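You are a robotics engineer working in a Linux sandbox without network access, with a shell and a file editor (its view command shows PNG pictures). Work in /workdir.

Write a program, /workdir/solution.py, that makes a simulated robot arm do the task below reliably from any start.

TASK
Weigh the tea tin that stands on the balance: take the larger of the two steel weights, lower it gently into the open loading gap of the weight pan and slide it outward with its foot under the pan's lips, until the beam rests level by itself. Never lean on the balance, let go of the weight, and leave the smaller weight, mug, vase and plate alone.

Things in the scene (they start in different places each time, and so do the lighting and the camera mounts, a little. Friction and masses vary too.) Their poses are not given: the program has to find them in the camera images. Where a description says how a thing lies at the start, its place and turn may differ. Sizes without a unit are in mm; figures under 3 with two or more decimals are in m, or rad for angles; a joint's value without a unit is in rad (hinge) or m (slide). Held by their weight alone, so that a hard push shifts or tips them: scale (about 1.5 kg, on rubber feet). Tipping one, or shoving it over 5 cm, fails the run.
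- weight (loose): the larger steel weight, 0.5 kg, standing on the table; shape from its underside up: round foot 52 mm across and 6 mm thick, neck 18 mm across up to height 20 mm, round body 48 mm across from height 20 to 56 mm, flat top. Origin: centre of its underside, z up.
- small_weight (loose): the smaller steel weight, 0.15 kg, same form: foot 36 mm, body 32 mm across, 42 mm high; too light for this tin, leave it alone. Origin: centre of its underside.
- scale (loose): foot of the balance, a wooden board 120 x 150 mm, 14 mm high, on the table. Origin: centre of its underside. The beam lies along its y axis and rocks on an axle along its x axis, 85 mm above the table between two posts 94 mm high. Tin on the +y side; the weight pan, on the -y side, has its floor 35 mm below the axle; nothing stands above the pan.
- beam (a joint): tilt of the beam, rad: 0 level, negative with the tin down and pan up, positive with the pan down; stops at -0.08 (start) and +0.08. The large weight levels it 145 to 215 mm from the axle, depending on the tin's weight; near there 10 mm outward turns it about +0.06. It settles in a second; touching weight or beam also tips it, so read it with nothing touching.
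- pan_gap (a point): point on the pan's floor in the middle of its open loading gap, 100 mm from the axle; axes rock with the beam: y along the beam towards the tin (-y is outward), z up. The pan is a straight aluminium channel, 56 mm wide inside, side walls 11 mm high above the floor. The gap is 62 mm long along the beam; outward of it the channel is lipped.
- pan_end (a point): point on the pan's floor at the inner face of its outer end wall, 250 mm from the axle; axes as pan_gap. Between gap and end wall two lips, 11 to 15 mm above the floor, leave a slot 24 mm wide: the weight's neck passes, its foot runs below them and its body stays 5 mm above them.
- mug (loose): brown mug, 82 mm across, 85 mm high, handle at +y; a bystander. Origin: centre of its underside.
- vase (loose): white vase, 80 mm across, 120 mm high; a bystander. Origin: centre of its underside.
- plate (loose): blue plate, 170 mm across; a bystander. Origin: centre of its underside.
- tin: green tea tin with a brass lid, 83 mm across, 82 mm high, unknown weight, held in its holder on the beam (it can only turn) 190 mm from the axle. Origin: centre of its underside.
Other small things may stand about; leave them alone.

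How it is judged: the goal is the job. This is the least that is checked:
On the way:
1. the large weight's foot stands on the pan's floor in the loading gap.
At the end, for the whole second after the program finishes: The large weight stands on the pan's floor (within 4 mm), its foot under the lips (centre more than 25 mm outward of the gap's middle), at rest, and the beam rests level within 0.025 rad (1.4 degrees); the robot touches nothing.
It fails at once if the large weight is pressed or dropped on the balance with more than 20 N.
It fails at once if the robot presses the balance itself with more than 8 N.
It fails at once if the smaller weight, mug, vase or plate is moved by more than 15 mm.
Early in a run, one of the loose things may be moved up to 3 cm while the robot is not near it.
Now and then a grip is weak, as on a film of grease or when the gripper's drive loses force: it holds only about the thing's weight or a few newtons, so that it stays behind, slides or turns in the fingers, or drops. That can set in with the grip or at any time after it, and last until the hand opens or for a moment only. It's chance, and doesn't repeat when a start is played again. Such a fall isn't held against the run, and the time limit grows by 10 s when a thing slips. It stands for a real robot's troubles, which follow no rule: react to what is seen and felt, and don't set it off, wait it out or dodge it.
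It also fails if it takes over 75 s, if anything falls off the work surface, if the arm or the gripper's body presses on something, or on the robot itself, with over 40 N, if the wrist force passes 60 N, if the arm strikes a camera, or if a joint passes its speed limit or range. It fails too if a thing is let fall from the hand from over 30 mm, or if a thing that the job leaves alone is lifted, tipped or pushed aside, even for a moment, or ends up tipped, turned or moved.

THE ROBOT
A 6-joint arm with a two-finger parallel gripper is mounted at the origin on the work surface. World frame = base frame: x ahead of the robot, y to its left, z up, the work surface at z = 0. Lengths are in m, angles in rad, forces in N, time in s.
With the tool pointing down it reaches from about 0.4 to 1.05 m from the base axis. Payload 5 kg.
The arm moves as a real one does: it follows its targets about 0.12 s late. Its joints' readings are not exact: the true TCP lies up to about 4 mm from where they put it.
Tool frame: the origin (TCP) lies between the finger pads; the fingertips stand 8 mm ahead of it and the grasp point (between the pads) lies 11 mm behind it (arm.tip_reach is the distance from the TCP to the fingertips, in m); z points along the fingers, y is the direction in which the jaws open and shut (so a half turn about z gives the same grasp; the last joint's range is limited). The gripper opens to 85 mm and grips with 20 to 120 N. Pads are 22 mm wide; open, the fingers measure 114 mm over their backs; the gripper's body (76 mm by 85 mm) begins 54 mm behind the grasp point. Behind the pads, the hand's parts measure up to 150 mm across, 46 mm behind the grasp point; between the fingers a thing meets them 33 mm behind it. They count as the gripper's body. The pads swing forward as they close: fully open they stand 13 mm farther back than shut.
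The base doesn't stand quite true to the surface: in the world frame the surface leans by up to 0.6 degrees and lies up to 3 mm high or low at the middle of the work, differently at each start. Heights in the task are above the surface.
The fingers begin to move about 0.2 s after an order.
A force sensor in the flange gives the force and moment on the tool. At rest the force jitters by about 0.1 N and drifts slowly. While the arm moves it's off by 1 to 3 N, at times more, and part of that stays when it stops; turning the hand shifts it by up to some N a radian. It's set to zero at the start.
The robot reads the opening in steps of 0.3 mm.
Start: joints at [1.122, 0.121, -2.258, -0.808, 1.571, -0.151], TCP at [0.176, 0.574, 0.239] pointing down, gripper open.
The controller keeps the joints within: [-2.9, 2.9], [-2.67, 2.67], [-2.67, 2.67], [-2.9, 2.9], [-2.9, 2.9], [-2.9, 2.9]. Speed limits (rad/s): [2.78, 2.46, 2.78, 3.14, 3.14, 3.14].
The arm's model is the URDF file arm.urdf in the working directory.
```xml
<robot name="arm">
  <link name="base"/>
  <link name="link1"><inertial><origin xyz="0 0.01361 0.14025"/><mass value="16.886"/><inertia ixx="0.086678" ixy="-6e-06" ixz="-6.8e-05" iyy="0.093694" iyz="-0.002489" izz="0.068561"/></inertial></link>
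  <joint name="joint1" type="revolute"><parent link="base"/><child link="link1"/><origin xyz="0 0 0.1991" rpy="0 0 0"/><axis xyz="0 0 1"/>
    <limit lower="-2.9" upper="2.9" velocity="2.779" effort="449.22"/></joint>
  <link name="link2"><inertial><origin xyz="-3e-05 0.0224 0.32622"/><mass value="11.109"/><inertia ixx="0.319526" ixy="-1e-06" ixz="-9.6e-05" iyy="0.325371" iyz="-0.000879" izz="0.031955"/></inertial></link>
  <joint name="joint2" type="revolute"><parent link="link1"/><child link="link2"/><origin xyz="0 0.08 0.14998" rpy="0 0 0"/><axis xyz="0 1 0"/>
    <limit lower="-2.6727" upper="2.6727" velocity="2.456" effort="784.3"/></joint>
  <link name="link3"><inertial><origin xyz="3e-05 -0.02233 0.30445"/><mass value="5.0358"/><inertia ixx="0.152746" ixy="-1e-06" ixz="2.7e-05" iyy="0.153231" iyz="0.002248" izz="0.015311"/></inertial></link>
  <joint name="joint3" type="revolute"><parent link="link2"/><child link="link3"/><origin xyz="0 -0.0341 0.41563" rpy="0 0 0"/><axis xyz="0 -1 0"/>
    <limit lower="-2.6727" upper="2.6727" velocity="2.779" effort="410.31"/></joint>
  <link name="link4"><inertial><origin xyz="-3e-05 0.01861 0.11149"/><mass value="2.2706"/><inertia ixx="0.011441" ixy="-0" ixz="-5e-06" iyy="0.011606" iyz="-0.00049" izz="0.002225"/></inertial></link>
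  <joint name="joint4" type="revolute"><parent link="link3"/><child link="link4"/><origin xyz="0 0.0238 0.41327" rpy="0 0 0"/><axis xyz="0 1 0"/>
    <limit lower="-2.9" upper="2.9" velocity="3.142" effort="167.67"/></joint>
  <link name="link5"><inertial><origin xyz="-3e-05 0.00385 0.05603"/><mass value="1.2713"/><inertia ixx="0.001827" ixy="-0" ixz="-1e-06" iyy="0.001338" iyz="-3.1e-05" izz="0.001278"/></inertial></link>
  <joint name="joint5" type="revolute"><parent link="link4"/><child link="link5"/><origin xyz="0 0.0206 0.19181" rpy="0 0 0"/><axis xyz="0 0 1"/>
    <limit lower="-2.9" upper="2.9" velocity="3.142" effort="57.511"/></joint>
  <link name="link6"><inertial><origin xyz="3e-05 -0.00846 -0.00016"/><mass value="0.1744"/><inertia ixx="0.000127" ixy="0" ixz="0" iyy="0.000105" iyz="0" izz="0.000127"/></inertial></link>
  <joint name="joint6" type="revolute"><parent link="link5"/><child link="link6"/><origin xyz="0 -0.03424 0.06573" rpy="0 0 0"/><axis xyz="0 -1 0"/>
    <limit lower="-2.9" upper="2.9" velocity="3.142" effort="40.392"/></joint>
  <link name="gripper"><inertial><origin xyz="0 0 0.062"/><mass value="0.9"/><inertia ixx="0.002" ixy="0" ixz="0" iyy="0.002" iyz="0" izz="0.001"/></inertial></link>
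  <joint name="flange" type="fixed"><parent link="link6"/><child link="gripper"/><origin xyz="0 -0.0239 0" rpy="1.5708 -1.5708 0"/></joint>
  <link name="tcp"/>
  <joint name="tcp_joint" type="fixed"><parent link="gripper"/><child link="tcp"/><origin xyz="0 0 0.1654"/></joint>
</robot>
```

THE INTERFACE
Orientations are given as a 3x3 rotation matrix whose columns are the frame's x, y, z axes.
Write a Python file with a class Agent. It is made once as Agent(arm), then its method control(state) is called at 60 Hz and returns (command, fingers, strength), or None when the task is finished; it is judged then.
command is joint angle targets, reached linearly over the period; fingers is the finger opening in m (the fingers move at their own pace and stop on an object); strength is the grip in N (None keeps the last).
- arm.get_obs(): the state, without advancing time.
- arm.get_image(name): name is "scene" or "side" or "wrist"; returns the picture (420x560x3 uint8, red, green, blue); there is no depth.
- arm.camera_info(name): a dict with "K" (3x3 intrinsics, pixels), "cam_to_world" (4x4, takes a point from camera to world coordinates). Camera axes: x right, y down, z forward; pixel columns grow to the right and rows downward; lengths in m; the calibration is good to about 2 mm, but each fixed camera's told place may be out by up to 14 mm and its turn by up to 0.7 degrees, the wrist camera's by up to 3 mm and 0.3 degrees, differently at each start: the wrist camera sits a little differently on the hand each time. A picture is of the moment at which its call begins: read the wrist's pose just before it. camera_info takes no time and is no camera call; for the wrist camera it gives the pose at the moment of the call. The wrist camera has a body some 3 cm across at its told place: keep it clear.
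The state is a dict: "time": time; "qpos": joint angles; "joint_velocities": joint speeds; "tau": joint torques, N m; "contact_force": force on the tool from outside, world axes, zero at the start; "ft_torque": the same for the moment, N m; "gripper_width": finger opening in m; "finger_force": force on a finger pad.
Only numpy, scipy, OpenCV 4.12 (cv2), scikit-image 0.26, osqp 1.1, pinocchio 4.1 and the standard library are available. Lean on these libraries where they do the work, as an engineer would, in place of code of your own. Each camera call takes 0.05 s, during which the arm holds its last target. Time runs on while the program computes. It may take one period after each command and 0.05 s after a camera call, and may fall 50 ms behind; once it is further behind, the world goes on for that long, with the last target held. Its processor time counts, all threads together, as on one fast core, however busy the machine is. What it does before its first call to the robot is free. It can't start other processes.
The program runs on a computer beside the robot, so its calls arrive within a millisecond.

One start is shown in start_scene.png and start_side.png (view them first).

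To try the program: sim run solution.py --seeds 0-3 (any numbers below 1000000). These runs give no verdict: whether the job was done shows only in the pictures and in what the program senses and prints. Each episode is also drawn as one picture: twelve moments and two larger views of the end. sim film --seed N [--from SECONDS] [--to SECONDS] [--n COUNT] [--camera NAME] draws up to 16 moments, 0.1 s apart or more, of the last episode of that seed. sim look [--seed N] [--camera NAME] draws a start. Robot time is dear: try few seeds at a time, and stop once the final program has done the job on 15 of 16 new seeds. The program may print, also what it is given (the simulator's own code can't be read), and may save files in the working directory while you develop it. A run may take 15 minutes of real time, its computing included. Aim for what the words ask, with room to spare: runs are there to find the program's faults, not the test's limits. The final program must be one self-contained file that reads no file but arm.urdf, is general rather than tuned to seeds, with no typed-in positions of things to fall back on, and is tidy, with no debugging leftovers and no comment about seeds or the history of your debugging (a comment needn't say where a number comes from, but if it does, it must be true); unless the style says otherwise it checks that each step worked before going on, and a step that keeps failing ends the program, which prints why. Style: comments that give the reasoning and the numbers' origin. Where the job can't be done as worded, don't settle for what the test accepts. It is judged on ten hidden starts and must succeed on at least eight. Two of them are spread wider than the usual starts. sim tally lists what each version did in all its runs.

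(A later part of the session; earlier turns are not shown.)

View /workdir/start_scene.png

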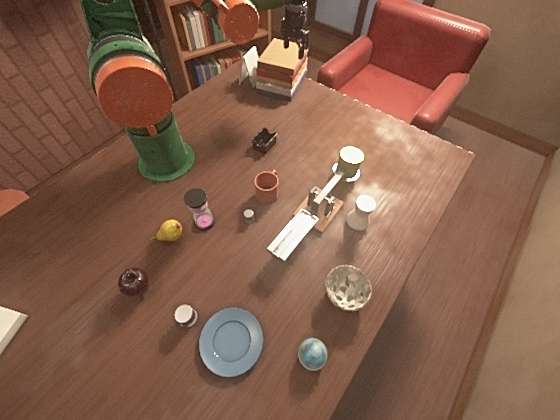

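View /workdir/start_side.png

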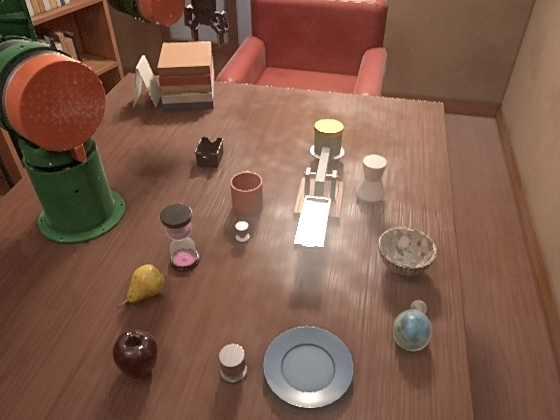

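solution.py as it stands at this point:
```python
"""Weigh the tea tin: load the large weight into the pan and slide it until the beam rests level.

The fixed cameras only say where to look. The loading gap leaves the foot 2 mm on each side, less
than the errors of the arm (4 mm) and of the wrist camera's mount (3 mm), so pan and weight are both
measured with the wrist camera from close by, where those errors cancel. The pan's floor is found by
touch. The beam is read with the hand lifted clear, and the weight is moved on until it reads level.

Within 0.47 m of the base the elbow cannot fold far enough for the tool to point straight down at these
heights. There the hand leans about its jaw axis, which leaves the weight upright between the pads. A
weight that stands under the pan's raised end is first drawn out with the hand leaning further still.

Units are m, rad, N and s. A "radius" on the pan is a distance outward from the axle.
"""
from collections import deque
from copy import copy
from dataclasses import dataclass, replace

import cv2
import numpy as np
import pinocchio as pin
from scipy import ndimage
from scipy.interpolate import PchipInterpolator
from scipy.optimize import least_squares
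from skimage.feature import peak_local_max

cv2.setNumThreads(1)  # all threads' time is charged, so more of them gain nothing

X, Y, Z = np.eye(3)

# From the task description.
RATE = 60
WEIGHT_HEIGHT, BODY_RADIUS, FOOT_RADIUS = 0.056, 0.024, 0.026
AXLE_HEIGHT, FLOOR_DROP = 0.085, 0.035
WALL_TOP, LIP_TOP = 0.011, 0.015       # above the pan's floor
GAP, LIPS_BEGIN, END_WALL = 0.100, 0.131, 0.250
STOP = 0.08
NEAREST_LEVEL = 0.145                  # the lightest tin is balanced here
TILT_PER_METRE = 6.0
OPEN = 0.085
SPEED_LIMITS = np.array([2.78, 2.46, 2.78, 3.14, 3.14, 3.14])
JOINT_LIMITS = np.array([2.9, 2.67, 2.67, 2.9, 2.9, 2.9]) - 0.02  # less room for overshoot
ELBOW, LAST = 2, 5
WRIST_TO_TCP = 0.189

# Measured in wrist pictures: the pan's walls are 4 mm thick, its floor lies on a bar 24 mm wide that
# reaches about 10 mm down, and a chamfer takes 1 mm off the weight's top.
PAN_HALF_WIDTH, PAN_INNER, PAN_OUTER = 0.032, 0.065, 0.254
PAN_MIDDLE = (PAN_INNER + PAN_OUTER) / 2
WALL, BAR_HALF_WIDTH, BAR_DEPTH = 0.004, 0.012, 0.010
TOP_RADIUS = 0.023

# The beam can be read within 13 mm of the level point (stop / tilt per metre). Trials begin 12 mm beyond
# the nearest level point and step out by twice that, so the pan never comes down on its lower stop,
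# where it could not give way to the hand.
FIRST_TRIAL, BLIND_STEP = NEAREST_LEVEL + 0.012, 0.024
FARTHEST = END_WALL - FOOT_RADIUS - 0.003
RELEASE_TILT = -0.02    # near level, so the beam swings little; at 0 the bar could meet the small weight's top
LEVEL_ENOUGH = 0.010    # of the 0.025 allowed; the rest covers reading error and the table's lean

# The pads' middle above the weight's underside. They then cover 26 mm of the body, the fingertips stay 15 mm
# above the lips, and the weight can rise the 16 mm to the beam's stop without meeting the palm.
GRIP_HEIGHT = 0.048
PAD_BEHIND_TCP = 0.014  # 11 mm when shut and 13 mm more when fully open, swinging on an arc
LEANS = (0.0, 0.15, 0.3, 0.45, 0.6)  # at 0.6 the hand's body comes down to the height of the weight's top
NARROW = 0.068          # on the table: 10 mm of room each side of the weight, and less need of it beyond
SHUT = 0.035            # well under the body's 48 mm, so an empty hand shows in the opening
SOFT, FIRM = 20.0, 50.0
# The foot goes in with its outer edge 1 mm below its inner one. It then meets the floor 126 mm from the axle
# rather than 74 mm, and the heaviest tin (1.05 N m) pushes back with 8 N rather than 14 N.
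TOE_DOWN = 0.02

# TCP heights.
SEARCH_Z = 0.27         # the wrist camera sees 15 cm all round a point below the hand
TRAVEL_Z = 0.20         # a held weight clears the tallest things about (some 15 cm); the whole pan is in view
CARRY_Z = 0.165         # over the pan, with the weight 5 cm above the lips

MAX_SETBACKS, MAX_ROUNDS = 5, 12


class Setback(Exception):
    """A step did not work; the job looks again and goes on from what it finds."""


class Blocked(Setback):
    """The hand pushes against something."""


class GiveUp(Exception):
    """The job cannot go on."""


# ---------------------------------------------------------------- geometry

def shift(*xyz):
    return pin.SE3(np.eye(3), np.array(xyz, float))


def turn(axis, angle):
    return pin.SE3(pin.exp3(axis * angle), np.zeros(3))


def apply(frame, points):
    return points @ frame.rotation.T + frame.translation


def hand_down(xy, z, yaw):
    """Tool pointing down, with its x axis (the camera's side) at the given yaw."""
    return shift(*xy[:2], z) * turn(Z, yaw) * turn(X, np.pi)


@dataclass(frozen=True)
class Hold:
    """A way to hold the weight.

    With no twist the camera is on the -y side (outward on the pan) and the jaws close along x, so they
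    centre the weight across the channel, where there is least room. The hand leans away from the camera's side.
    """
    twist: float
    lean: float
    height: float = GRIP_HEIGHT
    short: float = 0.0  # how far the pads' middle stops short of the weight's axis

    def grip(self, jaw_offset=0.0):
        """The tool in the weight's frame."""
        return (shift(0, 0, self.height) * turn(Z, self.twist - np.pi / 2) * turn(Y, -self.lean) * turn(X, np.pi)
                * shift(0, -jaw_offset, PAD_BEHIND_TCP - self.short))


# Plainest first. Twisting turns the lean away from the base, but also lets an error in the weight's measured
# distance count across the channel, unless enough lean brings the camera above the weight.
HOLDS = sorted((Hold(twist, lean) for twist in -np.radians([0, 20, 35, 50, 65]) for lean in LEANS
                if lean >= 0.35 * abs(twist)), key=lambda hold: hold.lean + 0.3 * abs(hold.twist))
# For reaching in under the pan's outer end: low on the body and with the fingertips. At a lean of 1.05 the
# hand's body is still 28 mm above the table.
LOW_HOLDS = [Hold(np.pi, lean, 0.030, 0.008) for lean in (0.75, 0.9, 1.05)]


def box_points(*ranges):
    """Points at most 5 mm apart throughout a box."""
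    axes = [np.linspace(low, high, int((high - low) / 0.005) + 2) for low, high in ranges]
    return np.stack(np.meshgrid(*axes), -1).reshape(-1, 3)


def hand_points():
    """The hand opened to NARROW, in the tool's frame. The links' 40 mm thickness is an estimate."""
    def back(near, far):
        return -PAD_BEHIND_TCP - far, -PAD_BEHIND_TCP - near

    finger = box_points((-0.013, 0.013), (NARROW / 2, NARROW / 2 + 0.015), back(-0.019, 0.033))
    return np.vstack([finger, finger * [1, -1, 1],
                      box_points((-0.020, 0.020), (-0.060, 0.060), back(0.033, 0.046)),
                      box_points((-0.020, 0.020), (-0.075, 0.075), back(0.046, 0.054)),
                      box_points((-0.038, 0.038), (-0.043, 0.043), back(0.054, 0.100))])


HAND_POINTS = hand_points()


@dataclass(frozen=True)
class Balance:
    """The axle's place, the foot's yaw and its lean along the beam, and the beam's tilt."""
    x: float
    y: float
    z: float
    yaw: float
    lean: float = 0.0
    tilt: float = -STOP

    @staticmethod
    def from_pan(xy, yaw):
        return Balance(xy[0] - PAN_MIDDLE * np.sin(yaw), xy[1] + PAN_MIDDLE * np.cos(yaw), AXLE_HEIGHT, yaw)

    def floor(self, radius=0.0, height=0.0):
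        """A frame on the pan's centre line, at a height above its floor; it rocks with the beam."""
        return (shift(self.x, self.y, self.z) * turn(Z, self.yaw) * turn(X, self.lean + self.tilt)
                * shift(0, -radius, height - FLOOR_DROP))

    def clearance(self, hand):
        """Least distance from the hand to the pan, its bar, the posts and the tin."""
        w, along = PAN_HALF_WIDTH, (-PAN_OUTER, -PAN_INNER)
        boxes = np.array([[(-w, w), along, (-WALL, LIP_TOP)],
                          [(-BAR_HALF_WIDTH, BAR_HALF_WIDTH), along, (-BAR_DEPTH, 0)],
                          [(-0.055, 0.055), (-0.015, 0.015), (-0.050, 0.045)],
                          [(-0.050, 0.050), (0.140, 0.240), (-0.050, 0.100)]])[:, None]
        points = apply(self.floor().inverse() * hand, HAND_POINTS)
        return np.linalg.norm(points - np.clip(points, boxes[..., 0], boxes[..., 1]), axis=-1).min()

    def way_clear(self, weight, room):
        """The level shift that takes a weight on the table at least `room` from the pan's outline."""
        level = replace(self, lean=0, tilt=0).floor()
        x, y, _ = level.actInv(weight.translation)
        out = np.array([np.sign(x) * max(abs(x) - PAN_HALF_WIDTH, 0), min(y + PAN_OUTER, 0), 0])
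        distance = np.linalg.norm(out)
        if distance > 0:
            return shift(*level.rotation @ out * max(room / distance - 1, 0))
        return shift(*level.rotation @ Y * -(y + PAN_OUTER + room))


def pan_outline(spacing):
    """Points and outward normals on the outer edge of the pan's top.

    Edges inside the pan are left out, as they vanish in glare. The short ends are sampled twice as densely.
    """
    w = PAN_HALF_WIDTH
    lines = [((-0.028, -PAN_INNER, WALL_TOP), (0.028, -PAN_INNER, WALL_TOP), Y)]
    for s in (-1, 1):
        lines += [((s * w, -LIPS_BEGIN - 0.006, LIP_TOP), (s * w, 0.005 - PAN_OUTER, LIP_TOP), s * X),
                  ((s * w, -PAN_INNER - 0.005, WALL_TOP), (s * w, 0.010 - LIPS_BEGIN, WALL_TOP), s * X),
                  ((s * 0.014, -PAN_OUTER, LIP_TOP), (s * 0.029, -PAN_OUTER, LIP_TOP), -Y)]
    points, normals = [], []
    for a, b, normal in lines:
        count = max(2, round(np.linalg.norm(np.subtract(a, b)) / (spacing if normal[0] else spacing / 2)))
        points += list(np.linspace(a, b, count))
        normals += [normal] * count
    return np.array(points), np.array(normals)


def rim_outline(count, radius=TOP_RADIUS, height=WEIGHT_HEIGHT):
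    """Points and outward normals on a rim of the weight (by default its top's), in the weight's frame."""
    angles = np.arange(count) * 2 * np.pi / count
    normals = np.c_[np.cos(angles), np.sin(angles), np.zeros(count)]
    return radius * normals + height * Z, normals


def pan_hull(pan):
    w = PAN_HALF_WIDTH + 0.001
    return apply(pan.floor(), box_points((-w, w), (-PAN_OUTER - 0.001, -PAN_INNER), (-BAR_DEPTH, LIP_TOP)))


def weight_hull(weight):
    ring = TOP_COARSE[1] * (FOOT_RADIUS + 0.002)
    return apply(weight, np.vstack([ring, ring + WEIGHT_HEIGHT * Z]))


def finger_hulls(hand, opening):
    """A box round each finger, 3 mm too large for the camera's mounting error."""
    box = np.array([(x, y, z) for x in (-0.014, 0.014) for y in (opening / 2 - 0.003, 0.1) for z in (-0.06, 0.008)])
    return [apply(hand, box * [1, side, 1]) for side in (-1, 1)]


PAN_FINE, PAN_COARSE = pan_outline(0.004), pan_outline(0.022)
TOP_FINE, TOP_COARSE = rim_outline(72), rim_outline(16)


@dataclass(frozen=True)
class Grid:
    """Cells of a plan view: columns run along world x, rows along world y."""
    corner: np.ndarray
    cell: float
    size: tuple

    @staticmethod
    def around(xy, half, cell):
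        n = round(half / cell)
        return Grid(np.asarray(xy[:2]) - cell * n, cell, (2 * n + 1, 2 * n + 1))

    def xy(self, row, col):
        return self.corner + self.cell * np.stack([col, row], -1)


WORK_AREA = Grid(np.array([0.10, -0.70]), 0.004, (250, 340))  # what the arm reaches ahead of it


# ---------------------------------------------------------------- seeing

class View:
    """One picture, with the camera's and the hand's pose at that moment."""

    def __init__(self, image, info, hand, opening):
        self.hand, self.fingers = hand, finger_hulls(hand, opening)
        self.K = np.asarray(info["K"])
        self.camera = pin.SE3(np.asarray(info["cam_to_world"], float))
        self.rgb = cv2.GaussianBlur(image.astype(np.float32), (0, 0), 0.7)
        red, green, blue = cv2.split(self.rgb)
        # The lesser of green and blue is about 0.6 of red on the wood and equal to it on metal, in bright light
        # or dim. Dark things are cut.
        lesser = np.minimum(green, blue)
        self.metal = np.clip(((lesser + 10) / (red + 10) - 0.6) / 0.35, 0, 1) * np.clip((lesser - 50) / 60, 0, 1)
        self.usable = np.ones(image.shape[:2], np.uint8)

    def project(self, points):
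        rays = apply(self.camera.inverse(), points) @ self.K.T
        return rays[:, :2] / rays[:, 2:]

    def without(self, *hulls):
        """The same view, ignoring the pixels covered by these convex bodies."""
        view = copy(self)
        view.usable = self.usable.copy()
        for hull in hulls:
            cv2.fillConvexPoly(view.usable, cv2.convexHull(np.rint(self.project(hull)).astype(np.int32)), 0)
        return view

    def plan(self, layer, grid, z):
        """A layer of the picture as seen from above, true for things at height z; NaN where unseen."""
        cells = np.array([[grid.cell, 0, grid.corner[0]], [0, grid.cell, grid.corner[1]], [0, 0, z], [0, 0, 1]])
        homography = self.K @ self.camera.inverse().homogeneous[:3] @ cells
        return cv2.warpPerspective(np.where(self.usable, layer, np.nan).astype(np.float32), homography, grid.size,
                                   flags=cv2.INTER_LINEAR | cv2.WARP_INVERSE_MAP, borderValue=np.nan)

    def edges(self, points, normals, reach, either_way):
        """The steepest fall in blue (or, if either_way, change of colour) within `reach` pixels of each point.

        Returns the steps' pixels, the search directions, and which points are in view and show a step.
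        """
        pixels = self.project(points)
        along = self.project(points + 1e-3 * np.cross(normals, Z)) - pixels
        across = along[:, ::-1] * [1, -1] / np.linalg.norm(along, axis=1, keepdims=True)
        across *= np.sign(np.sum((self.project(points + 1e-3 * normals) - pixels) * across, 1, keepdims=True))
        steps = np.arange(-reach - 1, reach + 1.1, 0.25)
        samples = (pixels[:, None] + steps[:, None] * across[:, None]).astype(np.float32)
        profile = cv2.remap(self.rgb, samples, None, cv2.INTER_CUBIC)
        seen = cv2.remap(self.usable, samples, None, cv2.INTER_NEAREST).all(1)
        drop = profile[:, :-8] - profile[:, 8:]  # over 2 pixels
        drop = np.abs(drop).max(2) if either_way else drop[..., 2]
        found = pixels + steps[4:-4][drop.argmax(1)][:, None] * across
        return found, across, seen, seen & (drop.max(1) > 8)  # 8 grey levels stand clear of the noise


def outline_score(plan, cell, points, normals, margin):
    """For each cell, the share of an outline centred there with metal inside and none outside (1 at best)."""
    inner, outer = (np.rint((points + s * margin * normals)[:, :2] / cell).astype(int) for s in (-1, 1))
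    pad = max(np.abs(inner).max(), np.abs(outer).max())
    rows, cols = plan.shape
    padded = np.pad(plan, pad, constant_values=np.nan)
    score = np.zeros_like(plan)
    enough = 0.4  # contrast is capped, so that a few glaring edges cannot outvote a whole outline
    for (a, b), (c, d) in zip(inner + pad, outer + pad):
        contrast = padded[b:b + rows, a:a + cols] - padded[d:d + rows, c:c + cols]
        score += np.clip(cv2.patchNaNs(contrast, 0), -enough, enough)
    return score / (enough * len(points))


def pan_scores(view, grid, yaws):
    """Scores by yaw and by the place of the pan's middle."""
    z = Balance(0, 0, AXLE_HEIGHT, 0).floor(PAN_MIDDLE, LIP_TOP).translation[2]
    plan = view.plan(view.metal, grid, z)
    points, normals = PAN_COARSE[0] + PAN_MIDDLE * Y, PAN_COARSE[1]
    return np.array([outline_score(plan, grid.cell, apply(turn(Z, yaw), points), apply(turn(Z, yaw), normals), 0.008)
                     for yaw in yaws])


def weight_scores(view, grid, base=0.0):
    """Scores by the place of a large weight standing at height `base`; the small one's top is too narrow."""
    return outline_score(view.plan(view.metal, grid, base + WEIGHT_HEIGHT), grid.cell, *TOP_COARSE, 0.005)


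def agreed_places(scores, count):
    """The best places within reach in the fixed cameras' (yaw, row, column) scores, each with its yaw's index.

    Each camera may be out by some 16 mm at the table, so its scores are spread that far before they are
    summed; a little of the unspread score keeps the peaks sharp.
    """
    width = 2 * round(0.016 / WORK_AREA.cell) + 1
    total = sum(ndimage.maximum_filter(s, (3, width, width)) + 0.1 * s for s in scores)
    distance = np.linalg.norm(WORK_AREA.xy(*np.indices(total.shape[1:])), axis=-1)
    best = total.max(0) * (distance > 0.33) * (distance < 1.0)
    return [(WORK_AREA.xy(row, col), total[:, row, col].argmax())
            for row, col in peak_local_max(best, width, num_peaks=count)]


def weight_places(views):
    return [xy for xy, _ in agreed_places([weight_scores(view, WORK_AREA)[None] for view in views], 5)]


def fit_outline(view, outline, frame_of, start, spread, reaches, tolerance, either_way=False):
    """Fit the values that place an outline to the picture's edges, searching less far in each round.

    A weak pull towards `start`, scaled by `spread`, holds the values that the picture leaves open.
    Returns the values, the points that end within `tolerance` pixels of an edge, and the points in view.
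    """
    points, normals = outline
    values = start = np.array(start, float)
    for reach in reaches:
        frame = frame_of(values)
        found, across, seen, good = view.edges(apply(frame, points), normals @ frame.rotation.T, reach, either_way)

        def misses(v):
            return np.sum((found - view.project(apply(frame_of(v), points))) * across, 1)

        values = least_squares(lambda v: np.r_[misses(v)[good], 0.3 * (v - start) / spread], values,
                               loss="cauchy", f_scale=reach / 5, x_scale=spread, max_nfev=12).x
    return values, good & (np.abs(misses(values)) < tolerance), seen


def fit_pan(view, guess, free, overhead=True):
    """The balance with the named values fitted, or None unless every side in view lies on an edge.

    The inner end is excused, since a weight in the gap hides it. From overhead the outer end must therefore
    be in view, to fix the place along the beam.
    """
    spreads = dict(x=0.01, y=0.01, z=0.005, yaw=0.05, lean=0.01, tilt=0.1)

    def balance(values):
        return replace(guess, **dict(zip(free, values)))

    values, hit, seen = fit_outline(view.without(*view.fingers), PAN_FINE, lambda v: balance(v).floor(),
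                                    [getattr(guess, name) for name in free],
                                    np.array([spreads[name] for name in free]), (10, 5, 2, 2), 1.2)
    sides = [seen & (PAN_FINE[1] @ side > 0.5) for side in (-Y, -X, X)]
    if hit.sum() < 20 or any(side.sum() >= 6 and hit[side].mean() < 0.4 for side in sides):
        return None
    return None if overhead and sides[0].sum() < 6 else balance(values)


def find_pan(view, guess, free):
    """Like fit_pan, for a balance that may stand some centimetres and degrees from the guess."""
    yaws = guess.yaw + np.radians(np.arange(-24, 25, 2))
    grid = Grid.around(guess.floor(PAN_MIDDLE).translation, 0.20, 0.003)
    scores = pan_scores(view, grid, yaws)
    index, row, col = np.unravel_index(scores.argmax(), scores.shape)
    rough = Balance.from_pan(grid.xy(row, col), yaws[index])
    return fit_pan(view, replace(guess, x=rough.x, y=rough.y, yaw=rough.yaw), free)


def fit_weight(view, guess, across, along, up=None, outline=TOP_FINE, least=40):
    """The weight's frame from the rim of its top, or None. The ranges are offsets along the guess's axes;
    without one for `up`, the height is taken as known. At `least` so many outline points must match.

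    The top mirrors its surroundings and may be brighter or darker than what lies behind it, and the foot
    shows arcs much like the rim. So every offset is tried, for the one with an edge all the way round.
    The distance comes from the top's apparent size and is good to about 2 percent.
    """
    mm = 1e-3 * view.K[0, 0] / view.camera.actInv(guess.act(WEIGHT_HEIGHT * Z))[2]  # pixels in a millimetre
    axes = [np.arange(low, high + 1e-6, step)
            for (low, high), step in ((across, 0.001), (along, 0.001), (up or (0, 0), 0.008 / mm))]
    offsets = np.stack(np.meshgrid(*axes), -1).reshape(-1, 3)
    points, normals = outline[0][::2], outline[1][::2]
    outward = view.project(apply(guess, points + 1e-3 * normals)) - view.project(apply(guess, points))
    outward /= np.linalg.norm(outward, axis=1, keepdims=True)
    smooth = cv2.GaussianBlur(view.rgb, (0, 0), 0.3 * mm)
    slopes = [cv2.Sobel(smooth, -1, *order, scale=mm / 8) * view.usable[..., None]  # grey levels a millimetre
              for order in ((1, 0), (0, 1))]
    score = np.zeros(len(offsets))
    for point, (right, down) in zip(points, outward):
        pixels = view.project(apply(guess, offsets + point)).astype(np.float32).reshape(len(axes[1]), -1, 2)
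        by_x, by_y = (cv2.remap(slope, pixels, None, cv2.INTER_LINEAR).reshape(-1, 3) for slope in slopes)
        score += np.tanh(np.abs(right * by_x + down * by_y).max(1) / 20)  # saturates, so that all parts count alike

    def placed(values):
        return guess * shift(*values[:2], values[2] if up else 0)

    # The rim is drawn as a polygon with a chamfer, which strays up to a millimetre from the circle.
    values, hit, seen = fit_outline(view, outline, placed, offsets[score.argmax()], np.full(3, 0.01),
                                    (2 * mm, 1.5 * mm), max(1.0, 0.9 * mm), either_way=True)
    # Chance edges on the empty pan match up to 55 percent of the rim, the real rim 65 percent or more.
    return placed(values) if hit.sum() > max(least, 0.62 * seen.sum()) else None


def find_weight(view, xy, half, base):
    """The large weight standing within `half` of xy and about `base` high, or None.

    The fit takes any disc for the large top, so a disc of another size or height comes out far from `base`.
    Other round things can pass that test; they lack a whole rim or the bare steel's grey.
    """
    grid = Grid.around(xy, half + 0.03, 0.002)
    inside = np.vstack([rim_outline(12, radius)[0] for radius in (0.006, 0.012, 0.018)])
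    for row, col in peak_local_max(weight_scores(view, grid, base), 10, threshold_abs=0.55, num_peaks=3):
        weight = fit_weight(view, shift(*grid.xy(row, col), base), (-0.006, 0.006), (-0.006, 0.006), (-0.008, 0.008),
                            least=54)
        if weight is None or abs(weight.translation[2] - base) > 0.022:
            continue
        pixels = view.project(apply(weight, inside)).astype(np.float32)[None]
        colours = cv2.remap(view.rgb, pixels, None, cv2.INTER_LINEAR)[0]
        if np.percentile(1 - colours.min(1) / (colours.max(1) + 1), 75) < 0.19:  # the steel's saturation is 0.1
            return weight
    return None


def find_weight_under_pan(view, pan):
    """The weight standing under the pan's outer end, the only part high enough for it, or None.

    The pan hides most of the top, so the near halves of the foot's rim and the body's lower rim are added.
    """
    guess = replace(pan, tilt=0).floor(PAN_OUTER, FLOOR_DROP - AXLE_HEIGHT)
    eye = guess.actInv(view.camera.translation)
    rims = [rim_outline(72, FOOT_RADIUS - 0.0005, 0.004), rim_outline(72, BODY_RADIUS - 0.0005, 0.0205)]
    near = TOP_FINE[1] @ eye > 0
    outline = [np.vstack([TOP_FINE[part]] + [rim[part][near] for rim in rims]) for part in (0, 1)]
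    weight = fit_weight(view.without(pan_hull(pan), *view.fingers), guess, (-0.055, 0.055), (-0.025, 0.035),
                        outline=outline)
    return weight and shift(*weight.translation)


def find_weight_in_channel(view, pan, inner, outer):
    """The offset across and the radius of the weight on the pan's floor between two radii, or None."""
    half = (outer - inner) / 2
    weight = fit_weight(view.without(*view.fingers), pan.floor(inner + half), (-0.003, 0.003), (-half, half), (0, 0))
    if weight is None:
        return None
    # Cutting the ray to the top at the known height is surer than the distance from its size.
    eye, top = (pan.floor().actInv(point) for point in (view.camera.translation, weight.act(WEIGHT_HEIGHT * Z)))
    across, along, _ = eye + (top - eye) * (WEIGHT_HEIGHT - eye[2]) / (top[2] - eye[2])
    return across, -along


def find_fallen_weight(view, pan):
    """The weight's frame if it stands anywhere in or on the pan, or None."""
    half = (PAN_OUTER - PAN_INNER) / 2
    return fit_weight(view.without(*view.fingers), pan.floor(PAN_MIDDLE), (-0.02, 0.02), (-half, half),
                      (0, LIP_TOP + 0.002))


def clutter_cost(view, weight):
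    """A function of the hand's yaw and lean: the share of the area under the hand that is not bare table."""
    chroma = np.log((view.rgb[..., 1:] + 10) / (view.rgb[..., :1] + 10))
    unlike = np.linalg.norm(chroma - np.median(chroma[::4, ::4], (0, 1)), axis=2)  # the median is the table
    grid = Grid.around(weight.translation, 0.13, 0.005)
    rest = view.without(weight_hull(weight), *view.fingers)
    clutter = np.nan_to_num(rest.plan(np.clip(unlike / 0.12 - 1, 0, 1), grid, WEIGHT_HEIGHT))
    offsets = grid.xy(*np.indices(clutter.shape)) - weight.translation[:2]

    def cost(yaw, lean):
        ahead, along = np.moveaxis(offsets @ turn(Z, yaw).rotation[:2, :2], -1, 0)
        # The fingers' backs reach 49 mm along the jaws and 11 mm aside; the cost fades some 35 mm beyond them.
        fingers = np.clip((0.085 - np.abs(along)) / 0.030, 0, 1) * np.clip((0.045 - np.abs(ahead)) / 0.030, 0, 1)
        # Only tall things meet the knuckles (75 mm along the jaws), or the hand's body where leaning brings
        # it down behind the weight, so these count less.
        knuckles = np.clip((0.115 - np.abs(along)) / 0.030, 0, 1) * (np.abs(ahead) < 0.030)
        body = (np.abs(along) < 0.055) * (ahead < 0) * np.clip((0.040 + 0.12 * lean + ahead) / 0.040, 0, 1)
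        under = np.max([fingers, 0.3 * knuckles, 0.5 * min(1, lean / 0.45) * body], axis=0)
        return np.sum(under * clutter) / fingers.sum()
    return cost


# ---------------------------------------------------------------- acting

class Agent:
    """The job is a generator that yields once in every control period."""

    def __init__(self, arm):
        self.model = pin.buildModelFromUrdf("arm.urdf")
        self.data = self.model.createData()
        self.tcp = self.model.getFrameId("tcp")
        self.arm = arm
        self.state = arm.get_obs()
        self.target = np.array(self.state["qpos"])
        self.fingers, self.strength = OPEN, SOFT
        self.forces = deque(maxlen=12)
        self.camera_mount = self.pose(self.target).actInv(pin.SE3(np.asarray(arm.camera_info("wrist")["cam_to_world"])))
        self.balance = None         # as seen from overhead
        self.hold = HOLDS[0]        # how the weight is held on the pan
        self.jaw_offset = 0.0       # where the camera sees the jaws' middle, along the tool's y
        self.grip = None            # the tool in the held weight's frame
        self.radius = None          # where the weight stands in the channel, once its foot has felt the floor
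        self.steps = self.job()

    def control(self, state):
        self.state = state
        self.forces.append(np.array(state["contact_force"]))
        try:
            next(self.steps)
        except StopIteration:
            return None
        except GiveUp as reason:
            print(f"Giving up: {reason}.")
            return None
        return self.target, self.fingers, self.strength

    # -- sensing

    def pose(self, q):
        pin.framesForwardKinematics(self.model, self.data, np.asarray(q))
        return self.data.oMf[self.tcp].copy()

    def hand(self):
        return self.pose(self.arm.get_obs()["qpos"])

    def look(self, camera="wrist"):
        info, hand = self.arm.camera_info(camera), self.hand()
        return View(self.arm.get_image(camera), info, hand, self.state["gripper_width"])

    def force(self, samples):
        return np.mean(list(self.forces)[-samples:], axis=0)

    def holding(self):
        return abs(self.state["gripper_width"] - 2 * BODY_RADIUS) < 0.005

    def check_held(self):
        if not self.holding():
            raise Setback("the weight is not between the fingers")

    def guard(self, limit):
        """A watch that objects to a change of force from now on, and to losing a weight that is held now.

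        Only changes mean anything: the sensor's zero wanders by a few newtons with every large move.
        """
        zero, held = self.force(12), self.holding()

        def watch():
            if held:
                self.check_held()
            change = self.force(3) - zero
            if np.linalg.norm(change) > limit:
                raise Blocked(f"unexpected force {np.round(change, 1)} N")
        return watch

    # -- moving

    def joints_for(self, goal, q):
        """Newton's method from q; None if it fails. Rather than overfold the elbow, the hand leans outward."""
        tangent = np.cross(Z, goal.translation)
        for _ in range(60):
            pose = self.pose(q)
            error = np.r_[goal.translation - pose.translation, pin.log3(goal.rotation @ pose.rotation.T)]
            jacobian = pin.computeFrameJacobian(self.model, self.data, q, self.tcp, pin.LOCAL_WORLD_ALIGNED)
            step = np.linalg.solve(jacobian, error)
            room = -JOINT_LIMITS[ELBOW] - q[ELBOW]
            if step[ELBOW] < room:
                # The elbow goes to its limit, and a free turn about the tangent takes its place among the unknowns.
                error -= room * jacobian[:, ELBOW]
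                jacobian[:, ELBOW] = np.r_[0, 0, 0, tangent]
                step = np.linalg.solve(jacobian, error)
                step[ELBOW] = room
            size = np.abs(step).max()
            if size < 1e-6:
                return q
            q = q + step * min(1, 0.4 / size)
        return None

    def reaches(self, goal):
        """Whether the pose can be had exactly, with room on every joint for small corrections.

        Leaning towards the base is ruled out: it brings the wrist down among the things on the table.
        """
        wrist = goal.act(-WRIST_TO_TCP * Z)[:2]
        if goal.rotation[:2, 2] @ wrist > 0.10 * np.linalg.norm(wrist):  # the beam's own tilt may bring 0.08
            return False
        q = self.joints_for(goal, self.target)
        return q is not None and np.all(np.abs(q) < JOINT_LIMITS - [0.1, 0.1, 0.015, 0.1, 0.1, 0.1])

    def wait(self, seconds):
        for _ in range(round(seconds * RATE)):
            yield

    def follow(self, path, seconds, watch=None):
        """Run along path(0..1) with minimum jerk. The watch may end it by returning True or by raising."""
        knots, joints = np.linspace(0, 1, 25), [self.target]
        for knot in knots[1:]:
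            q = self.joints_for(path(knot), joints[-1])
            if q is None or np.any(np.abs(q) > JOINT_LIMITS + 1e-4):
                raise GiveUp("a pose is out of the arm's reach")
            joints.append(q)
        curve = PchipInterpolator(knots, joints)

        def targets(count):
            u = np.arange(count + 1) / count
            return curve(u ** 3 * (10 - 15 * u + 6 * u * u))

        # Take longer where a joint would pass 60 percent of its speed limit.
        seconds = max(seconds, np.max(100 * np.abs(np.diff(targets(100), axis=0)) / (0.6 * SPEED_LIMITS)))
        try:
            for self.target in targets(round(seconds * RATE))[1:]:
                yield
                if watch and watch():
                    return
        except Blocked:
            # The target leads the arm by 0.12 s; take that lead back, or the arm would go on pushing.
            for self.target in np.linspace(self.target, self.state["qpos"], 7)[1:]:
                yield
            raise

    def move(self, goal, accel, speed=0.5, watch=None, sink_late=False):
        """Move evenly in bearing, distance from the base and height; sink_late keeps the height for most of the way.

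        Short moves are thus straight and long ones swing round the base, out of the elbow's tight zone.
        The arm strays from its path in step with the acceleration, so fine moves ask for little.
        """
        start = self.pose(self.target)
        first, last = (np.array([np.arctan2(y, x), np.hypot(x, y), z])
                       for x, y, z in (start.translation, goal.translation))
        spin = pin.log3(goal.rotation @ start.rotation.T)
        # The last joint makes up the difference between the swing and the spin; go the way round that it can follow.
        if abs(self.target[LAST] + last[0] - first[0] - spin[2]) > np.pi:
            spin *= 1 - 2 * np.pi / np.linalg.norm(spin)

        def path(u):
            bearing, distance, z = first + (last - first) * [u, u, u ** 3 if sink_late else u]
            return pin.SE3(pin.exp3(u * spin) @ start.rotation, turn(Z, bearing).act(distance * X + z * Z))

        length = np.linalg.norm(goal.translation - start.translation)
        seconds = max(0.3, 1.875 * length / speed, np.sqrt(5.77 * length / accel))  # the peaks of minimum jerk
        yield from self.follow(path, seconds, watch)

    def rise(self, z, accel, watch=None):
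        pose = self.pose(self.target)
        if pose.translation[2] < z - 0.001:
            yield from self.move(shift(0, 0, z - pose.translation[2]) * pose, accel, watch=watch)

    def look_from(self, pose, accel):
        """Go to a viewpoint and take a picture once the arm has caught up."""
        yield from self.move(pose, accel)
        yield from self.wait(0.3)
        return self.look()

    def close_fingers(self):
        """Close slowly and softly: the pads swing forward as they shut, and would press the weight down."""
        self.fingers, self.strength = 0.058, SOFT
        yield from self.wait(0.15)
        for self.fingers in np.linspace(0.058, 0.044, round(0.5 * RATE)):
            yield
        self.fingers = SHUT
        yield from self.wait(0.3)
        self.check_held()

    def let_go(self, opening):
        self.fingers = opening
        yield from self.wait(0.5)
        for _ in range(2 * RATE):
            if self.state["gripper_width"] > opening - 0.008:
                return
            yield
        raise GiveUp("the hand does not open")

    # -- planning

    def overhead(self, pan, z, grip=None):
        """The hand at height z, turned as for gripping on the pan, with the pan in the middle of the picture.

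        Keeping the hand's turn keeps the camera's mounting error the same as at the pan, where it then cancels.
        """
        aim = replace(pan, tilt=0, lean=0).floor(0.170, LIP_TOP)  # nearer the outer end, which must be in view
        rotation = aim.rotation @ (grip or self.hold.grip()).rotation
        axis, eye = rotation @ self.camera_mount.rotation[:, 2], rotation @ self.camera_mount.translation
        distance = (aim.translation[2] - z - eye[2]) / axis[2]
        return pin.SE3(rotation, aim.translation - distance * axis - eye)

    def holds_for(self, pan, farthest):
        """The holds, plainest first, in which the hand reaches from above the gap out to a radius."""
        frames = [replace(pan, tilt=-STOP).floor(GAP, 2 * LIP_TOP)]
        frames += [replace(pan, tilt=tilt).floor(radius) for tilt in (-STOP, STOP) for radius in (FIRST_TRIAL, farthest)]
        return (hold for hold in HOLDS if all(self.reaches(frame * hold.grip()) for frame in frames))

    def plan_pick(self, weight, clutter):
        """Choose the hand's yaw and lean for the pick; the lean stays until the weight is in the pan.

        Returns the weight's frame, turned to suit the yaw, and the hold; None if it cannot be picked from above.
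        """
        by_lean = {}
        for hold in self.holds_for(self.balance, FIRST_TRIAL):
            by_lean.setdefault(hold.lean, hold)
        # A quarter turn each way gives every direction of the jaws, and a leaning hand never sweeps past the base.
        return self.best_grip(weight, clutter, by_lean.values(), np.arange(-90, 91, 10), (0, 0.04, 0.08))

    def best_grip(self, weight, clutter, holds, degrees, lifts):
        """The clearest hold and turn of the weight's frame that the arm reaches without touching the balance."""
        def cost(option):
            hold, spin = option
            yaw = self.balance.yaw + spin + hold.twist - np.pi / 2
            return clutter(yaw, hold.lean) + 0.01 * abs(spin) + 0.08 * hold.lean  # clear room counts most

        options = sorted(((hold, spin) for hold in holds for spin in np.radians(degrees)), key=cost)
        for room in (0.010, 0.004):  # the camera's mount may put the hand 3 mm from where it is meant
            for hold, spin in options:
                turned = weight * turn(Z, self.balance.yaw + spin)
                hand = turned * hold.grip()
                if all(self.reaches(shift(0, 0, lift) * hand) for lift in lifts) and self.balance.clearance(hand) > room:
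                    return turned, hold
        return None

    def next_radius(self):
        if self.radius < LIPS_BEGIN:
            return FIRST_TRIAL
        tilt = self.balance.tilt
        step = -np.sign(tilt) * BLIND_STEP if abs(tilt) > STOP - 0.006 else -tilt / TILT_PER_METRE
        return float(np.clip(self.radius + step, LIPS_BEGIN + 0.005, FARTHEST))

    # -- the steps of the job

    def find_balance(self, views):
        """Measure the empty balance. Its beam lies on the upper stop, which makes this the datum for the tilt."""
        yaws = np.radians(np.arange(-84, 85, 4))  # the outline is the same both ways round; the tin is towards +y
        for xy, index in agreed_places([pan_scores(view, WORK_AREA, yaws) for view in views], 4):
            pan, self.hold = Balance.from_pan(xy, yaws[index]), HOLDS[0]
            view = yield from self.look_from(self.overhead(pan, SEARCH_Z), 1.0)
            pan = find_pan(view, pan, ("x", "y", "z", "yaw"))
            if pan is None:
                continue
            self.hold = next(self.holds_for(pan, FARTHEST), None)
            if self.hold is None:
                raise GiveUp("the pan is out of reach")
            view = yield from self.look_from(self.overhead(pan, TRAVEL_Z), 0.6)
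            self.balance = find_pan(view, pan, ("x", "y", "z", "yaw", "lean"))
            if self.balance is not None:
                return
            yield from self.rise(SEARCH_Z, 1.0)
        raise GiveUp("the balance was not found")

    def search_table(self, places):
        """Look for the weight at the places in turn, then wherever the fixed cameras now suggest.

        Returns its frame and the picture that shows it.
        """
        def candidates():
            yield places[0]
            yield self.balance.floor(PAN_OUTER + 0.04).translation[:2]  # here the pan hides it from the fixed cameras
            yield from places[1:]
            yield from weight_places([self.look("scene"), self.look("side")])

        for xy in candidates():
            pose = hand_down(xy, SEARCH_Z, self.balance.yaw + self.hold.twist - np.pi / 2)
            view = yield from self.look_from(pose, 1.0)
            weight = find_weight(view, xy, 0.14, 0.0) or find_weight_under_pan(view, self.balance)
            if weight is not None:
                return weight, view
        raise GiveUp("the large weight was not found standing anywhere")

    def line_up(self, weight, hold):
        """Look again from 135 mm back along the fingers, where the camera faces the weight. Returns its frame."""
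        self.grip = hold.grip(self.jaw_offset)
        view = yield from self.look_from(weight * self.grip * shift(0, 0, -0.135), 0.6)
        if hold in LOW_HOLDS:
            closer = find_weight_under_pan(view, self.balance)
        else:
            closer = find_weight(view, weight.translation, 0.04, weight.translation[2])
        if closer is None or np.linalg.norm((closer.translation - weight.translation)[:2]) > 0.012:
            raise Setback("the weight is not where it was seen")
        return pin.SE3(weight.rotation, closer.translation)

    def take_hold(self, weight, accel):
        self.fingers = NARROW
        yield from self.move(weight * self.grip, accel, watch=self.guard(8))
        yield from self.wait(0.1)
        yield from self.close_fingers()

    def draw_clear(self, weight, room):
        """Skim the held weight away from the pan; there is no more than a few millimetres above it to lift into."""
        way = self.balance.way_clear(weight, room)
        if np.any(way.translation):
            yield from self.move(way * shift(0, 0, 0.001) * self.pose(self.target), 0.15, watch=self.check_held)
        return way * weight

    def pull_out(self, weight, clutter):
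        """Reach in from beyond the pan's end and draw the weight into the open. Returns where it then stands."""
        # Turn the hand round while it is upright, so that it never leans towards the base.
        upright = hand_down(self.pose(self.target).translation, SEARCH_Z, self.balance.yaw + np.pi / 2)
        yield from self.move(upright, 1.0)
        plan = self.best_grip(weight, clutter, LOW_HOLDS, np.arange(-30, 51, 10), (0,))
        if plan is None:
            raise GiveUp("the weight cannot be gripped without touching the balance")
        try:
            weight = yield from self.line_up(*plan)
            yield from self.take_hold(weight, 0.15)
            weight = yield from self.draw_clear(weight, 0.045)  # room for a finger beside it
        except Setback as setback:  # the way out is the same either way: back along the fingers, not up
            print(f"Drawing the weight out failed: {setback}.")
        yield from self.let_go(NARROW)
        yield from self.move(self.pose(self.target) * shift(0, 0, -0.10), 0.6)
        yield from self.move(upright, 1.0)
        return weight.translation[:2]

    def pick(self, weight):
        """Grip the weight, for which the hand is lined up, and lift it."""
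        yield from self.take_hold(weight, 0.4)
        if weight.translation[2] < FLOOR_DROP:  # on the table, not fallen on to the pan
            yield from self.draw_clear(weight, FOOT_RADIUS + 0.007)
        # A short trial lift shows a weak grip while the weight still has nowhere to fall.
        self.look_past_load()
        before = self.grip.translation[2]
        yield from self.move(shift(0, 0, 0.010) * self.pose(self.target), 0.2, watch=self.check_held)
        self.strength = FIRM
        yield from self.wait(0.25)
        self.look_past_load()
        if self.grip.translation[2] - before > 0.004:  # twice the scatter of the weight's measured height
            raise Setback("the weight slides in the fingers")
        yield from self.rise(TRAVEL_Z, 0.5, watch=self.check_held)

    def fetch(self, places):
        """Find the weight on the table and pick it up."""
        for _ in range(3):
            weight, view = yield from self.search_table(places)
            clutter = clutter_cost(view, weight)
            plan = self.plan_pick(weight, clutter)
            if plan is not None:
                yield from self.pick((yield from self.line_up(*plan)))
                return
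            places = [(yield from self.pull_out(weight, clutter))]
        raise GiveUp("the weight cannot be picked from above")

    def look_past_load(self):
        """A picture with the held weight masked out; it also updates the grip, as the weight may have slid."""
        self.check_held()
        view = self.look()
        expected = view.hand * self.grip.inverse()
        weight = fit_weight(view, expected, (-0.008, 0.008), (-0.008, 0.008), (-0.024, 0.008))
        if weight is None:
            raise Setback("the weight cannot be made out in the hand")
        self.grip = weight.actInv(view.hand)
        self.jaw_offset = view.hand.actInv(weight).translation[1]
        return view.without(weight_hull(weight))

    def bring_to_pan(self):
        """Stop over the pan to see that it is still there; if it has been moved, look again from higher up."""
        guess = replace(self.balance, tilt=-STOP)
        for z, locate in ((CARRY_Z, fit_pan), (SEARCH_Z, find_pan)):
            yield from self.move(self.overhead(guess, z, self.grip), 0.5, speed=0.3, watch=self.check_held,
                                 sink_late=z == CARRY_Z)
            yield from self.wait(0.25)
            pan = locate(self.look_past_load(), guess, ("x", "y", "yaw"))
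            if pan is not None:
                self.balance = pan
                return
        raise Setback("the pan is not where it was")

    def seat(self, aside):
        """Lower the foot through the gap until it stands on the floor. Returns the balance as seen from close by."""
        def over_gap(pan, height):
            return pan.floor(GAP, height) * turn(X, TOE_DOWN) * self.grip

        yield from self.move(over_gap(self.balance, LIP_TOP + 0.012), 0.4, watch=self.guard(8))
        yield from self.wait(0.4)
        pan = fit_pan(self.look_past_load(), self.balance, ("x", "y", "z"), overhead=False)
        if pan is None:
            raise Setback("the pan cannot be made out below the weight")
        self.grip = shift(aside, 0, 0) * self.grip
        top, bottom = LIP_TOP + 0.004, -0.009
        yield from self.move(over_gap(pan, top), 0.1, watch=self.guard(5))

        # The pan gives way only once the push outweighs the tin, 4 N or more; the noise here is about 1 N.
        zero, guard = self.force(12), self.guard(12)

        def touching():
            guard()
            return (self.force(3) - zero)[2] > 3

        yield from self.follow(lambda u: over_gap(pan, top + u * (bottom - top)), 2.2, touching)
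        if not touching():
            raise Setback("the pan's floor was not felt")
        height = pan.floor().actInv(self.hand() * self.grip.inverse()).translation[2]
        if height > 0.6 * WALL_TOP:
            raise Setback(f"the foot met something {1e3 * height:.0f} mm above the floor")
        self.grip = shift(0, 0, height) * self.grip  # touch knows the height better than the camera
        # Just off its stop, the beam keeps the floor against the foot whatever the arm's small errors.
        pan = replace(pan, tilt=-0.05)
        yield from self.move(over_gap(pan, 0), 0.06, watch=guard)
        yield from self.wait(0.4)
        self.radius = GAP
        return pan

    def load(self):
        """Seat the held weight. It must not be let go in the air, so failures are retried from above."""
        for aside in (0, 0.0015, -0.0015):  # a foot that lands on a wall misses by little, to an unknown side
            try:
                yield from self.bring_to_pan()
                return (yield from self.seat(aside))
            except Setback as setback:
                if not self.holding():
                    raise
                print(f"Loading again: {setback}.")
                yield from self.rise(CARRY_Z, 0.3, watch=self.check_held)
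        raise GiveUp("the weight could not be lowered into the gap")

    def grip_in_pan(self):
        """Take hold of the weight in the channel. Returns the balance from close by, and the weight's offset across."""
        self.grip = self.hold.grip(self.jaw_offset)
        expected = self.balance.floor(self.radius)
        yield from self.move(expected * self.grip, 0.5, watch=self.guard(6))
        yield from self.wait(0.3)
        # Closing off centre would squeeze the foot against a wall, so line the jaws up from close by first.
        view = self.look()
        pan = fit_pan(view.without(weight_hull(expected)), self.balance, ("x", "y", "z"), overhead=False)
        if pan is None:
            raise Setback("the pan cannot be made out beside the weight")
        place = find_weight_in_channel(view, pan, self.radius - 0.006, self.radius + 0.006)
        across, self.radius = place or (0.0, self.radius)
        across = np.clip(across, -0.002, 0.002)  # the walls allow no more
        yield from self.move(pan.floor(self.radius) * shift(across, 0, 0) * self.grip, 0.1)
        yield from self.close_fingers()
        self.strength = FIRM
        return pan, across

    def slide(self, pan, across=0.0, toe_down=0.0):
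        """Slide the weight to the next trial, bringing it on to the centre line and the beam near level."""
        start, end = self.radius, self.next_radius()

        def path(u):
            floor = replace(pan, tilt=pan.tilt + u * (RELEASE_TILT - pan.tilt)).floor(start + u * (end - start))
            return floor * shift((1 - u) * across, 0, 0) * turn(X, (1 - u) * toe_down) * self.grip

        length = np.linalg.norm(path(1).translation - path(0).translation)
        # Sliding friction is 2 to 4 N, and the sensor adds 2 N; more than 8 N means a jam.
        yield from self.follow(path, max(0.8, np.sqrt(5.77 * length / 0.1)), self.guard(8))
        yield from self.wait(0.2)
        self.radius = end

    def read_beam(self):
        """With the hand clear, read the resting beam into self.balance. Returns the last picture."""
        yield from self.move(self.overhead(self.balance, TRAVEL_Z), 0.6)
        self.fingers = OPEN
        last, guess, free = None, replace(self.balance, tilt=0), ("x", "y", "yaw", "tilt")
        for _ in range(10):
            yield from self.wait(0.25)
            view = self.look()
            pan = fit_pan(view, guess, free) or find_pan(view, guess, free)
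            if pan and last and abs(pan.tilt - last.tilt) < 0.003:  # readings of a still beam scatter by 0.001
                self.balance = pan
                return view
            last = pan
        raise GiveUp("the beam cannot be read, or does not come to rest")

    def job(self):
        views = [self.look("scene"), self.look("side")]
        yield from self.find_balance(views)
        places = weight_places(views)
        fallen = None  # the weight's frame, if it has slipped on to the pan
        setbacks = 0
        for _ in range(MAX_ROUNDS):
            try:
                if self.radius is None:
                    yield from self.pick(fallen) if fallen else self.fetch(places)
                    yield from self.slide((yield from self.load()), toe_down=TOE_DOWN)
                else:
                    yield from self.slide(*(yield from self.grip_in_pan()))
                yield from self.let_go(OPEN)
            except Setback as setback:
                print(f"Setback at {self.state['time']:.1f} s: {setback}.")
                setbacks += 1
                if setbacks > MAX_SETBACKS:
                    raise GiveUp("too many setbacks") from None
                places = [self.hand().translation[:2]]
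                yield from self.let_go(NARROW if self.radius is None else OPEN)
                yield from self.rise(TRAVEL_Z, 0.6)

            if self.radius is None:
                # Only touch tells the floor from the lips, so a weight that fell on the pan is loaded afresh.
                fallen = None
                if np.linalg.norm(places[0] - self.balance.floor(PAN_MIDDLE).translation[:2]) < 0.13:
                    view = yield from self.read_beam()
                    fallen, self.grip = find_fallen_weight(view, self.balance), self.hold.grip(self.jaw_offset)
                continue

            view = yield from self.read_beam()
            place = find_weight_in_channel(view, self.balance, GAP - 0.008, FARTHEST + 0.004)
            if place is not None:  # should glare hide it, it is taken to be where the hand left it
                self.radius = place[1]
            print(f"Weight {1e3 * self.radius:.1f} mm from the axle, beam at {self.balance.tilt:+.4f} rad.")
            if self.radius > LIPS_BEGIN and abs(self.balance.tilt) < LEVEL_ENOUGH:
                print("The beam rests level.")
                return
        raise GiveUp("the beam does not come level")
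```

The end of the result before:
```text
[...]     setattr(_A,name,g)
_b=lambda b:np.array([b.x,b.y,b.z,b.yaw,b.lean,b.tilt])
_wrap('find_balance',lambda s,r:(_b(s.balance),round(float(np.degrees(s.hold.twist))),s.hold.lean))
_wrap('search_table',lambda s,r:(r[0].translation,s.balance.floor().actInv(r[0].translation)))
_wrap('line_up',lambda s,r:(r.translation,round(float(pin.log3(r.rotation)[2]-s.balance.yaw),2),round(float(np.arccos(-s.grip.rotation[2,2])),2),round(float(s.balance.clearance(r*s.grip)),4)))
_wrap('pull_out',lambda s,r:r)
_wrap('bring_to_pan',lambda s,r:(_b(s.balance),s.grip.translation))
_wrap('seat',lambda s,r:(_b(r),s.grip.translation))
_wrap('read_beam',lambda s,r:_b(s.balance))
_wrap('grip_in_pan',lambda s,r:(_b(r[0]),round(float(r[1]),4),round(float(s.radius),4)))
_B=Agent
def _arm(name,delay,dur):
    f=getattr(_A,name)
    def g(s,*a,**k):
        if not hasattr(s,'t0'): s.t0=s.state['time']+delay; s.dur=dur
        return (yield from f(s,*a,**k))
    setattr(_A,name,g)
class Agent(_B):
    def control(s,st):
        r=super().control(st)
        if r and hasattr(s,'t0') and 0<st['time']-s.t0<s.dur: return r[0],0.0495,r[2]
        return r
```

```bash
cd /workdir; cat dev/ed.py - > dev/edit12.py <<'E'
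rep('''        frames += [replace(pan, tilt=tilt).floor(radius) for tilt in (-STOP, STOP) for radius in (FIRST_TRIAL, farthest)]
''','''        frames += [replace(pan, tilt=tilt).floor(radius)
                   for tilt in (-STOP, STOP) for radius in (FIRST_TRIAL, farthest)]
''')
rep('''                if all(self.reaches(shift(0, 0, lift) * hand) for lift in lifts) and self.balance.clearance(hand) > room:
''','''                reached = all(self.reaches(shift(0, 0, lift) * hand) for lift in lifts)
                if reached and self.balance.clearance(hand) > room:
''')
rep("# at 0.6 the hand's body comes down to the height of the weight's top","# at 0.6 the hand's body comes down to about 70 mm above the weight's underside")
rep("LEANS = (0.0, 0.15, 0.3, 0.45, 0.6)  # at 0.6 the hand's body comes down to about 70 mm above the weight's underside","LEANS = (0.0, 0.15, 0.3, 0.45, 0.6)  # at 0.6 the hand's body is down to some 70 mm above the foot")
rep('''ELBOW, LAST = 2, 5
WRIST_TO_TCP = 0.189
''','''
# From the arm's model.
ELBOW, LAST = 2, 5      # indices of joints
WRIST_TO_TCP = 0.189
''')
rep('''        """Least distance from the hand to the pan, its bar, the posts and the tin."""''','''        """Least distance from the hand to the pan, its bar, the posts and the tin; the last two boxes are rough."""''')
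rep('''    half = (PAN_OUTER - PAN_INNER) / 2
    return fit_weight(view.without(*view.fingers), pan.floor(PAN_MIDDLE), (-0.02, 0.02), (-half, half),
                      (0, LIP_TOP + 0.002))
''','''    half = (PAN_OUTER - PAN_INNER) / 2
    for height, aside in ((0, 0.004), (WALL_TOP, 0.02), (LIP_TOP, 0.02)):  # on the floor, the walls or the lips
        weight = fit_weight(view.without(*view.fingers), pan.floor(PAN_MIDDLE, height), (-aside, aside),
                            (-half, half), (0, 0))
        if weight is not None:
            return weight
    return None
''')
save()
E
python3 dev/edit12.py; awk 'length>120' solution.py; cat dev/off.py | head -50; ls -t data | head -40; sim tally | tail -30
```

```text
import sys,pickle,time,glob; sys.path.insert(0,'.')
import solution as S
from solution import *
np.set_printoptions(precision=1,suppress=True,linewidth=170)
m=pin.buildModelFromUrdf('arm.urdf');d=m.createData();f=m.getFrameId('tcp')
def fk(q): pin.framesForwardKinematics(m,d,np.array(q)); return d.oMf[f].copy()
def V(x): return View(x['im'],dict(K=x['K'],cam_to_world=x['T']),fk(x['q']),x['w'])
_fo=S.fit_outline; last=[0,0]
def fo(*a,**k):
    v,h,s=_fo(*a,**k); last[:]=[int(h.sum()),int(s.sum())]; return v,h,s
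S.fit_outline=fo
if __name__=='__main__':
  tiles=[]
  for n in sys.argv[1:]:
    r,_=pickle.load(open(f'data/run_{n}.pkl','rb')); print(n)
    vs=[V(x) for x in r]; yaws=np.radians(np.arange(-84,85,4))
    xy,i=agreed_places([pan_scores(v,WORK_AREA,yaws) for v in vs[:2]],4)[0]
    pan=find_pan(vs[2],Balance.from_pan(xy,yaws[i]),('x','y','z','yaw')); pan=find_pan(vs[3],pan,('x','y','z','yaw','lean'))
    print(' empty pan:',find_weight_in_channel(vs[3],pan,.092,.225),last[:],find_fallen_weight(vs[3],pan) is not None,last[:])
    xy=weight_places(vs[:2])[0]; lean=None
    for i,(x,v) in enumerate(zip(r,vs)):
        if i<4 or x['cam']!='wrist': continue
        t=time.time(); w=None
        if x['w']<.055:
            if lean is None: lean=min(LEANS,key=lambda a:abs(a-np.arccos(-v.hand.rotation[2,2])))
            w=fit_weight(v,v.hand*Hold(0,lean).grip().inverse(),(-.008,.008),(-.008,.008),(-.024,.008)); o=('hand',w and w.actInv(v.hand).translation*1e3)
        elif lean is None:
            w=find_weight(v,xy,.12,0); o=('table',w and w.translation*1e3,round((pan.z-.085)*1e3,1))
        elif v.hand.translation[2]>.18:
            p=fit_pan(v,replace(pan,tilt=0),('x','y','yaw','tilt'))
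            if p is None: print(i,'nopan'); continue
            pan=p; t=time.time(); pl=find_weight_in_channel(v,pan,.092,.225); l1=last[:]; w=find_fallen_weight(v,pan); o=('pan',pl and np.array(pl)*1e3,l1,w and pan.floor().actInv(w).translation*1e3)
            if pl: rad=pl[1]
        else:
            p=fit_pan(v.without(weight_hull(pan.floor(rad))),pan,('x','y','z'),overhead=False); pl=find_weight_in_channel(v,p,rad-.006,rad+.006); o=('close',pl and np.array(pl)*1e3)
        print(' ',i,*o,last,round(time.time()-t,3))
run_73821.pkl
run_6bdf0.pkl
run_20261.pkl
run_3c547.pkl
run_7067a.pkl
run_bb5c3.pkl
run_62b20.pkl
run_df89d.pkl
run_6a329.pkl
run_dac68.pkl
run_00186.pkl
run_214aa.pkl
run_67350.pkl
run_702c8.pkl
run_6dd48.pkl
run_f8b06.pkl
run_cc416.pkl
run_7e453.pkl
id_cc416.pkl
ov_f8b06.pkl
ov_7e453.pkl
ov_cc416.pkl
ov_6bdf0.pkl
versions 1-6: 14 runs
version 7, dev/rec.py: 4 runs, on seeds 2,4,7,9; peak wrist force 11 N, highest fall 0 mm, largest shift of a thing to be left alone 0 mm
version 8, dev/f.py: 1 runs, on seeds 10; peak wrist force 9 N, highest fall 122 mm, largest shift of a thing to be left alone 0 mm
version 9, dev/f.py: 1 runs, on seeds 11; peak wrist force 8 N, highest fall 38 mm, largest shift of a thing to be left alone 0 mm
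version 10, dev/f.py: 1 runs, on seeds 12; peak wrist force 1 N, highest fall 0 mm, largest shift of a thing to be left alone 0 mm
version 11, dev/f.py: 1 runs, on seeds 13; peak wrist force 11 N, highest fall 0 mm, largest shift of a thing to be left alone 0 mm
version 12, dev/rec.py: 3 runs, on seeds 35,54,59; peak wrist force 10 N, highest fall 0 mm, largest shift of a thing to be left alone 0 mm
version 13, dev/f.py: 4 runs, on seeds 12,23,48,72; peak wrist force 2 N, highest fall 0 mm, largest shift of a thing to be left alone 0 mm
version 14, dev/rec.py: 4 runs, on seeds 12,23,48,72; peak wrist force 21 N, highest fall 0 mm, largest shift of a thing to be left alone 5 mm
version 15, dev/f.py: 1 runs, on seeds 12; peak wrist force 24 N, highest fall 0 mm, largest shift of a thing to be left alone 26 mm
version 16, dev/f.py: 1 runs, on seeds 13; peak wrist force 11 N, highest fall 0 mm, largest shift of a thing to be left alone 0 mm
version 17, dev/f.py: 1 runs, on seeds 2; peak wrist force 11 N, highest fall 19 mm, largest shift of a thing to be left alone 0 mm
version 18, dev/f.py: 1 runs, on seeds 14; peak wrist force 8 N, highest fall 1 mm, largest shift of a thing to be left alone 0 mm
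The program as it stands hasn't run.
```

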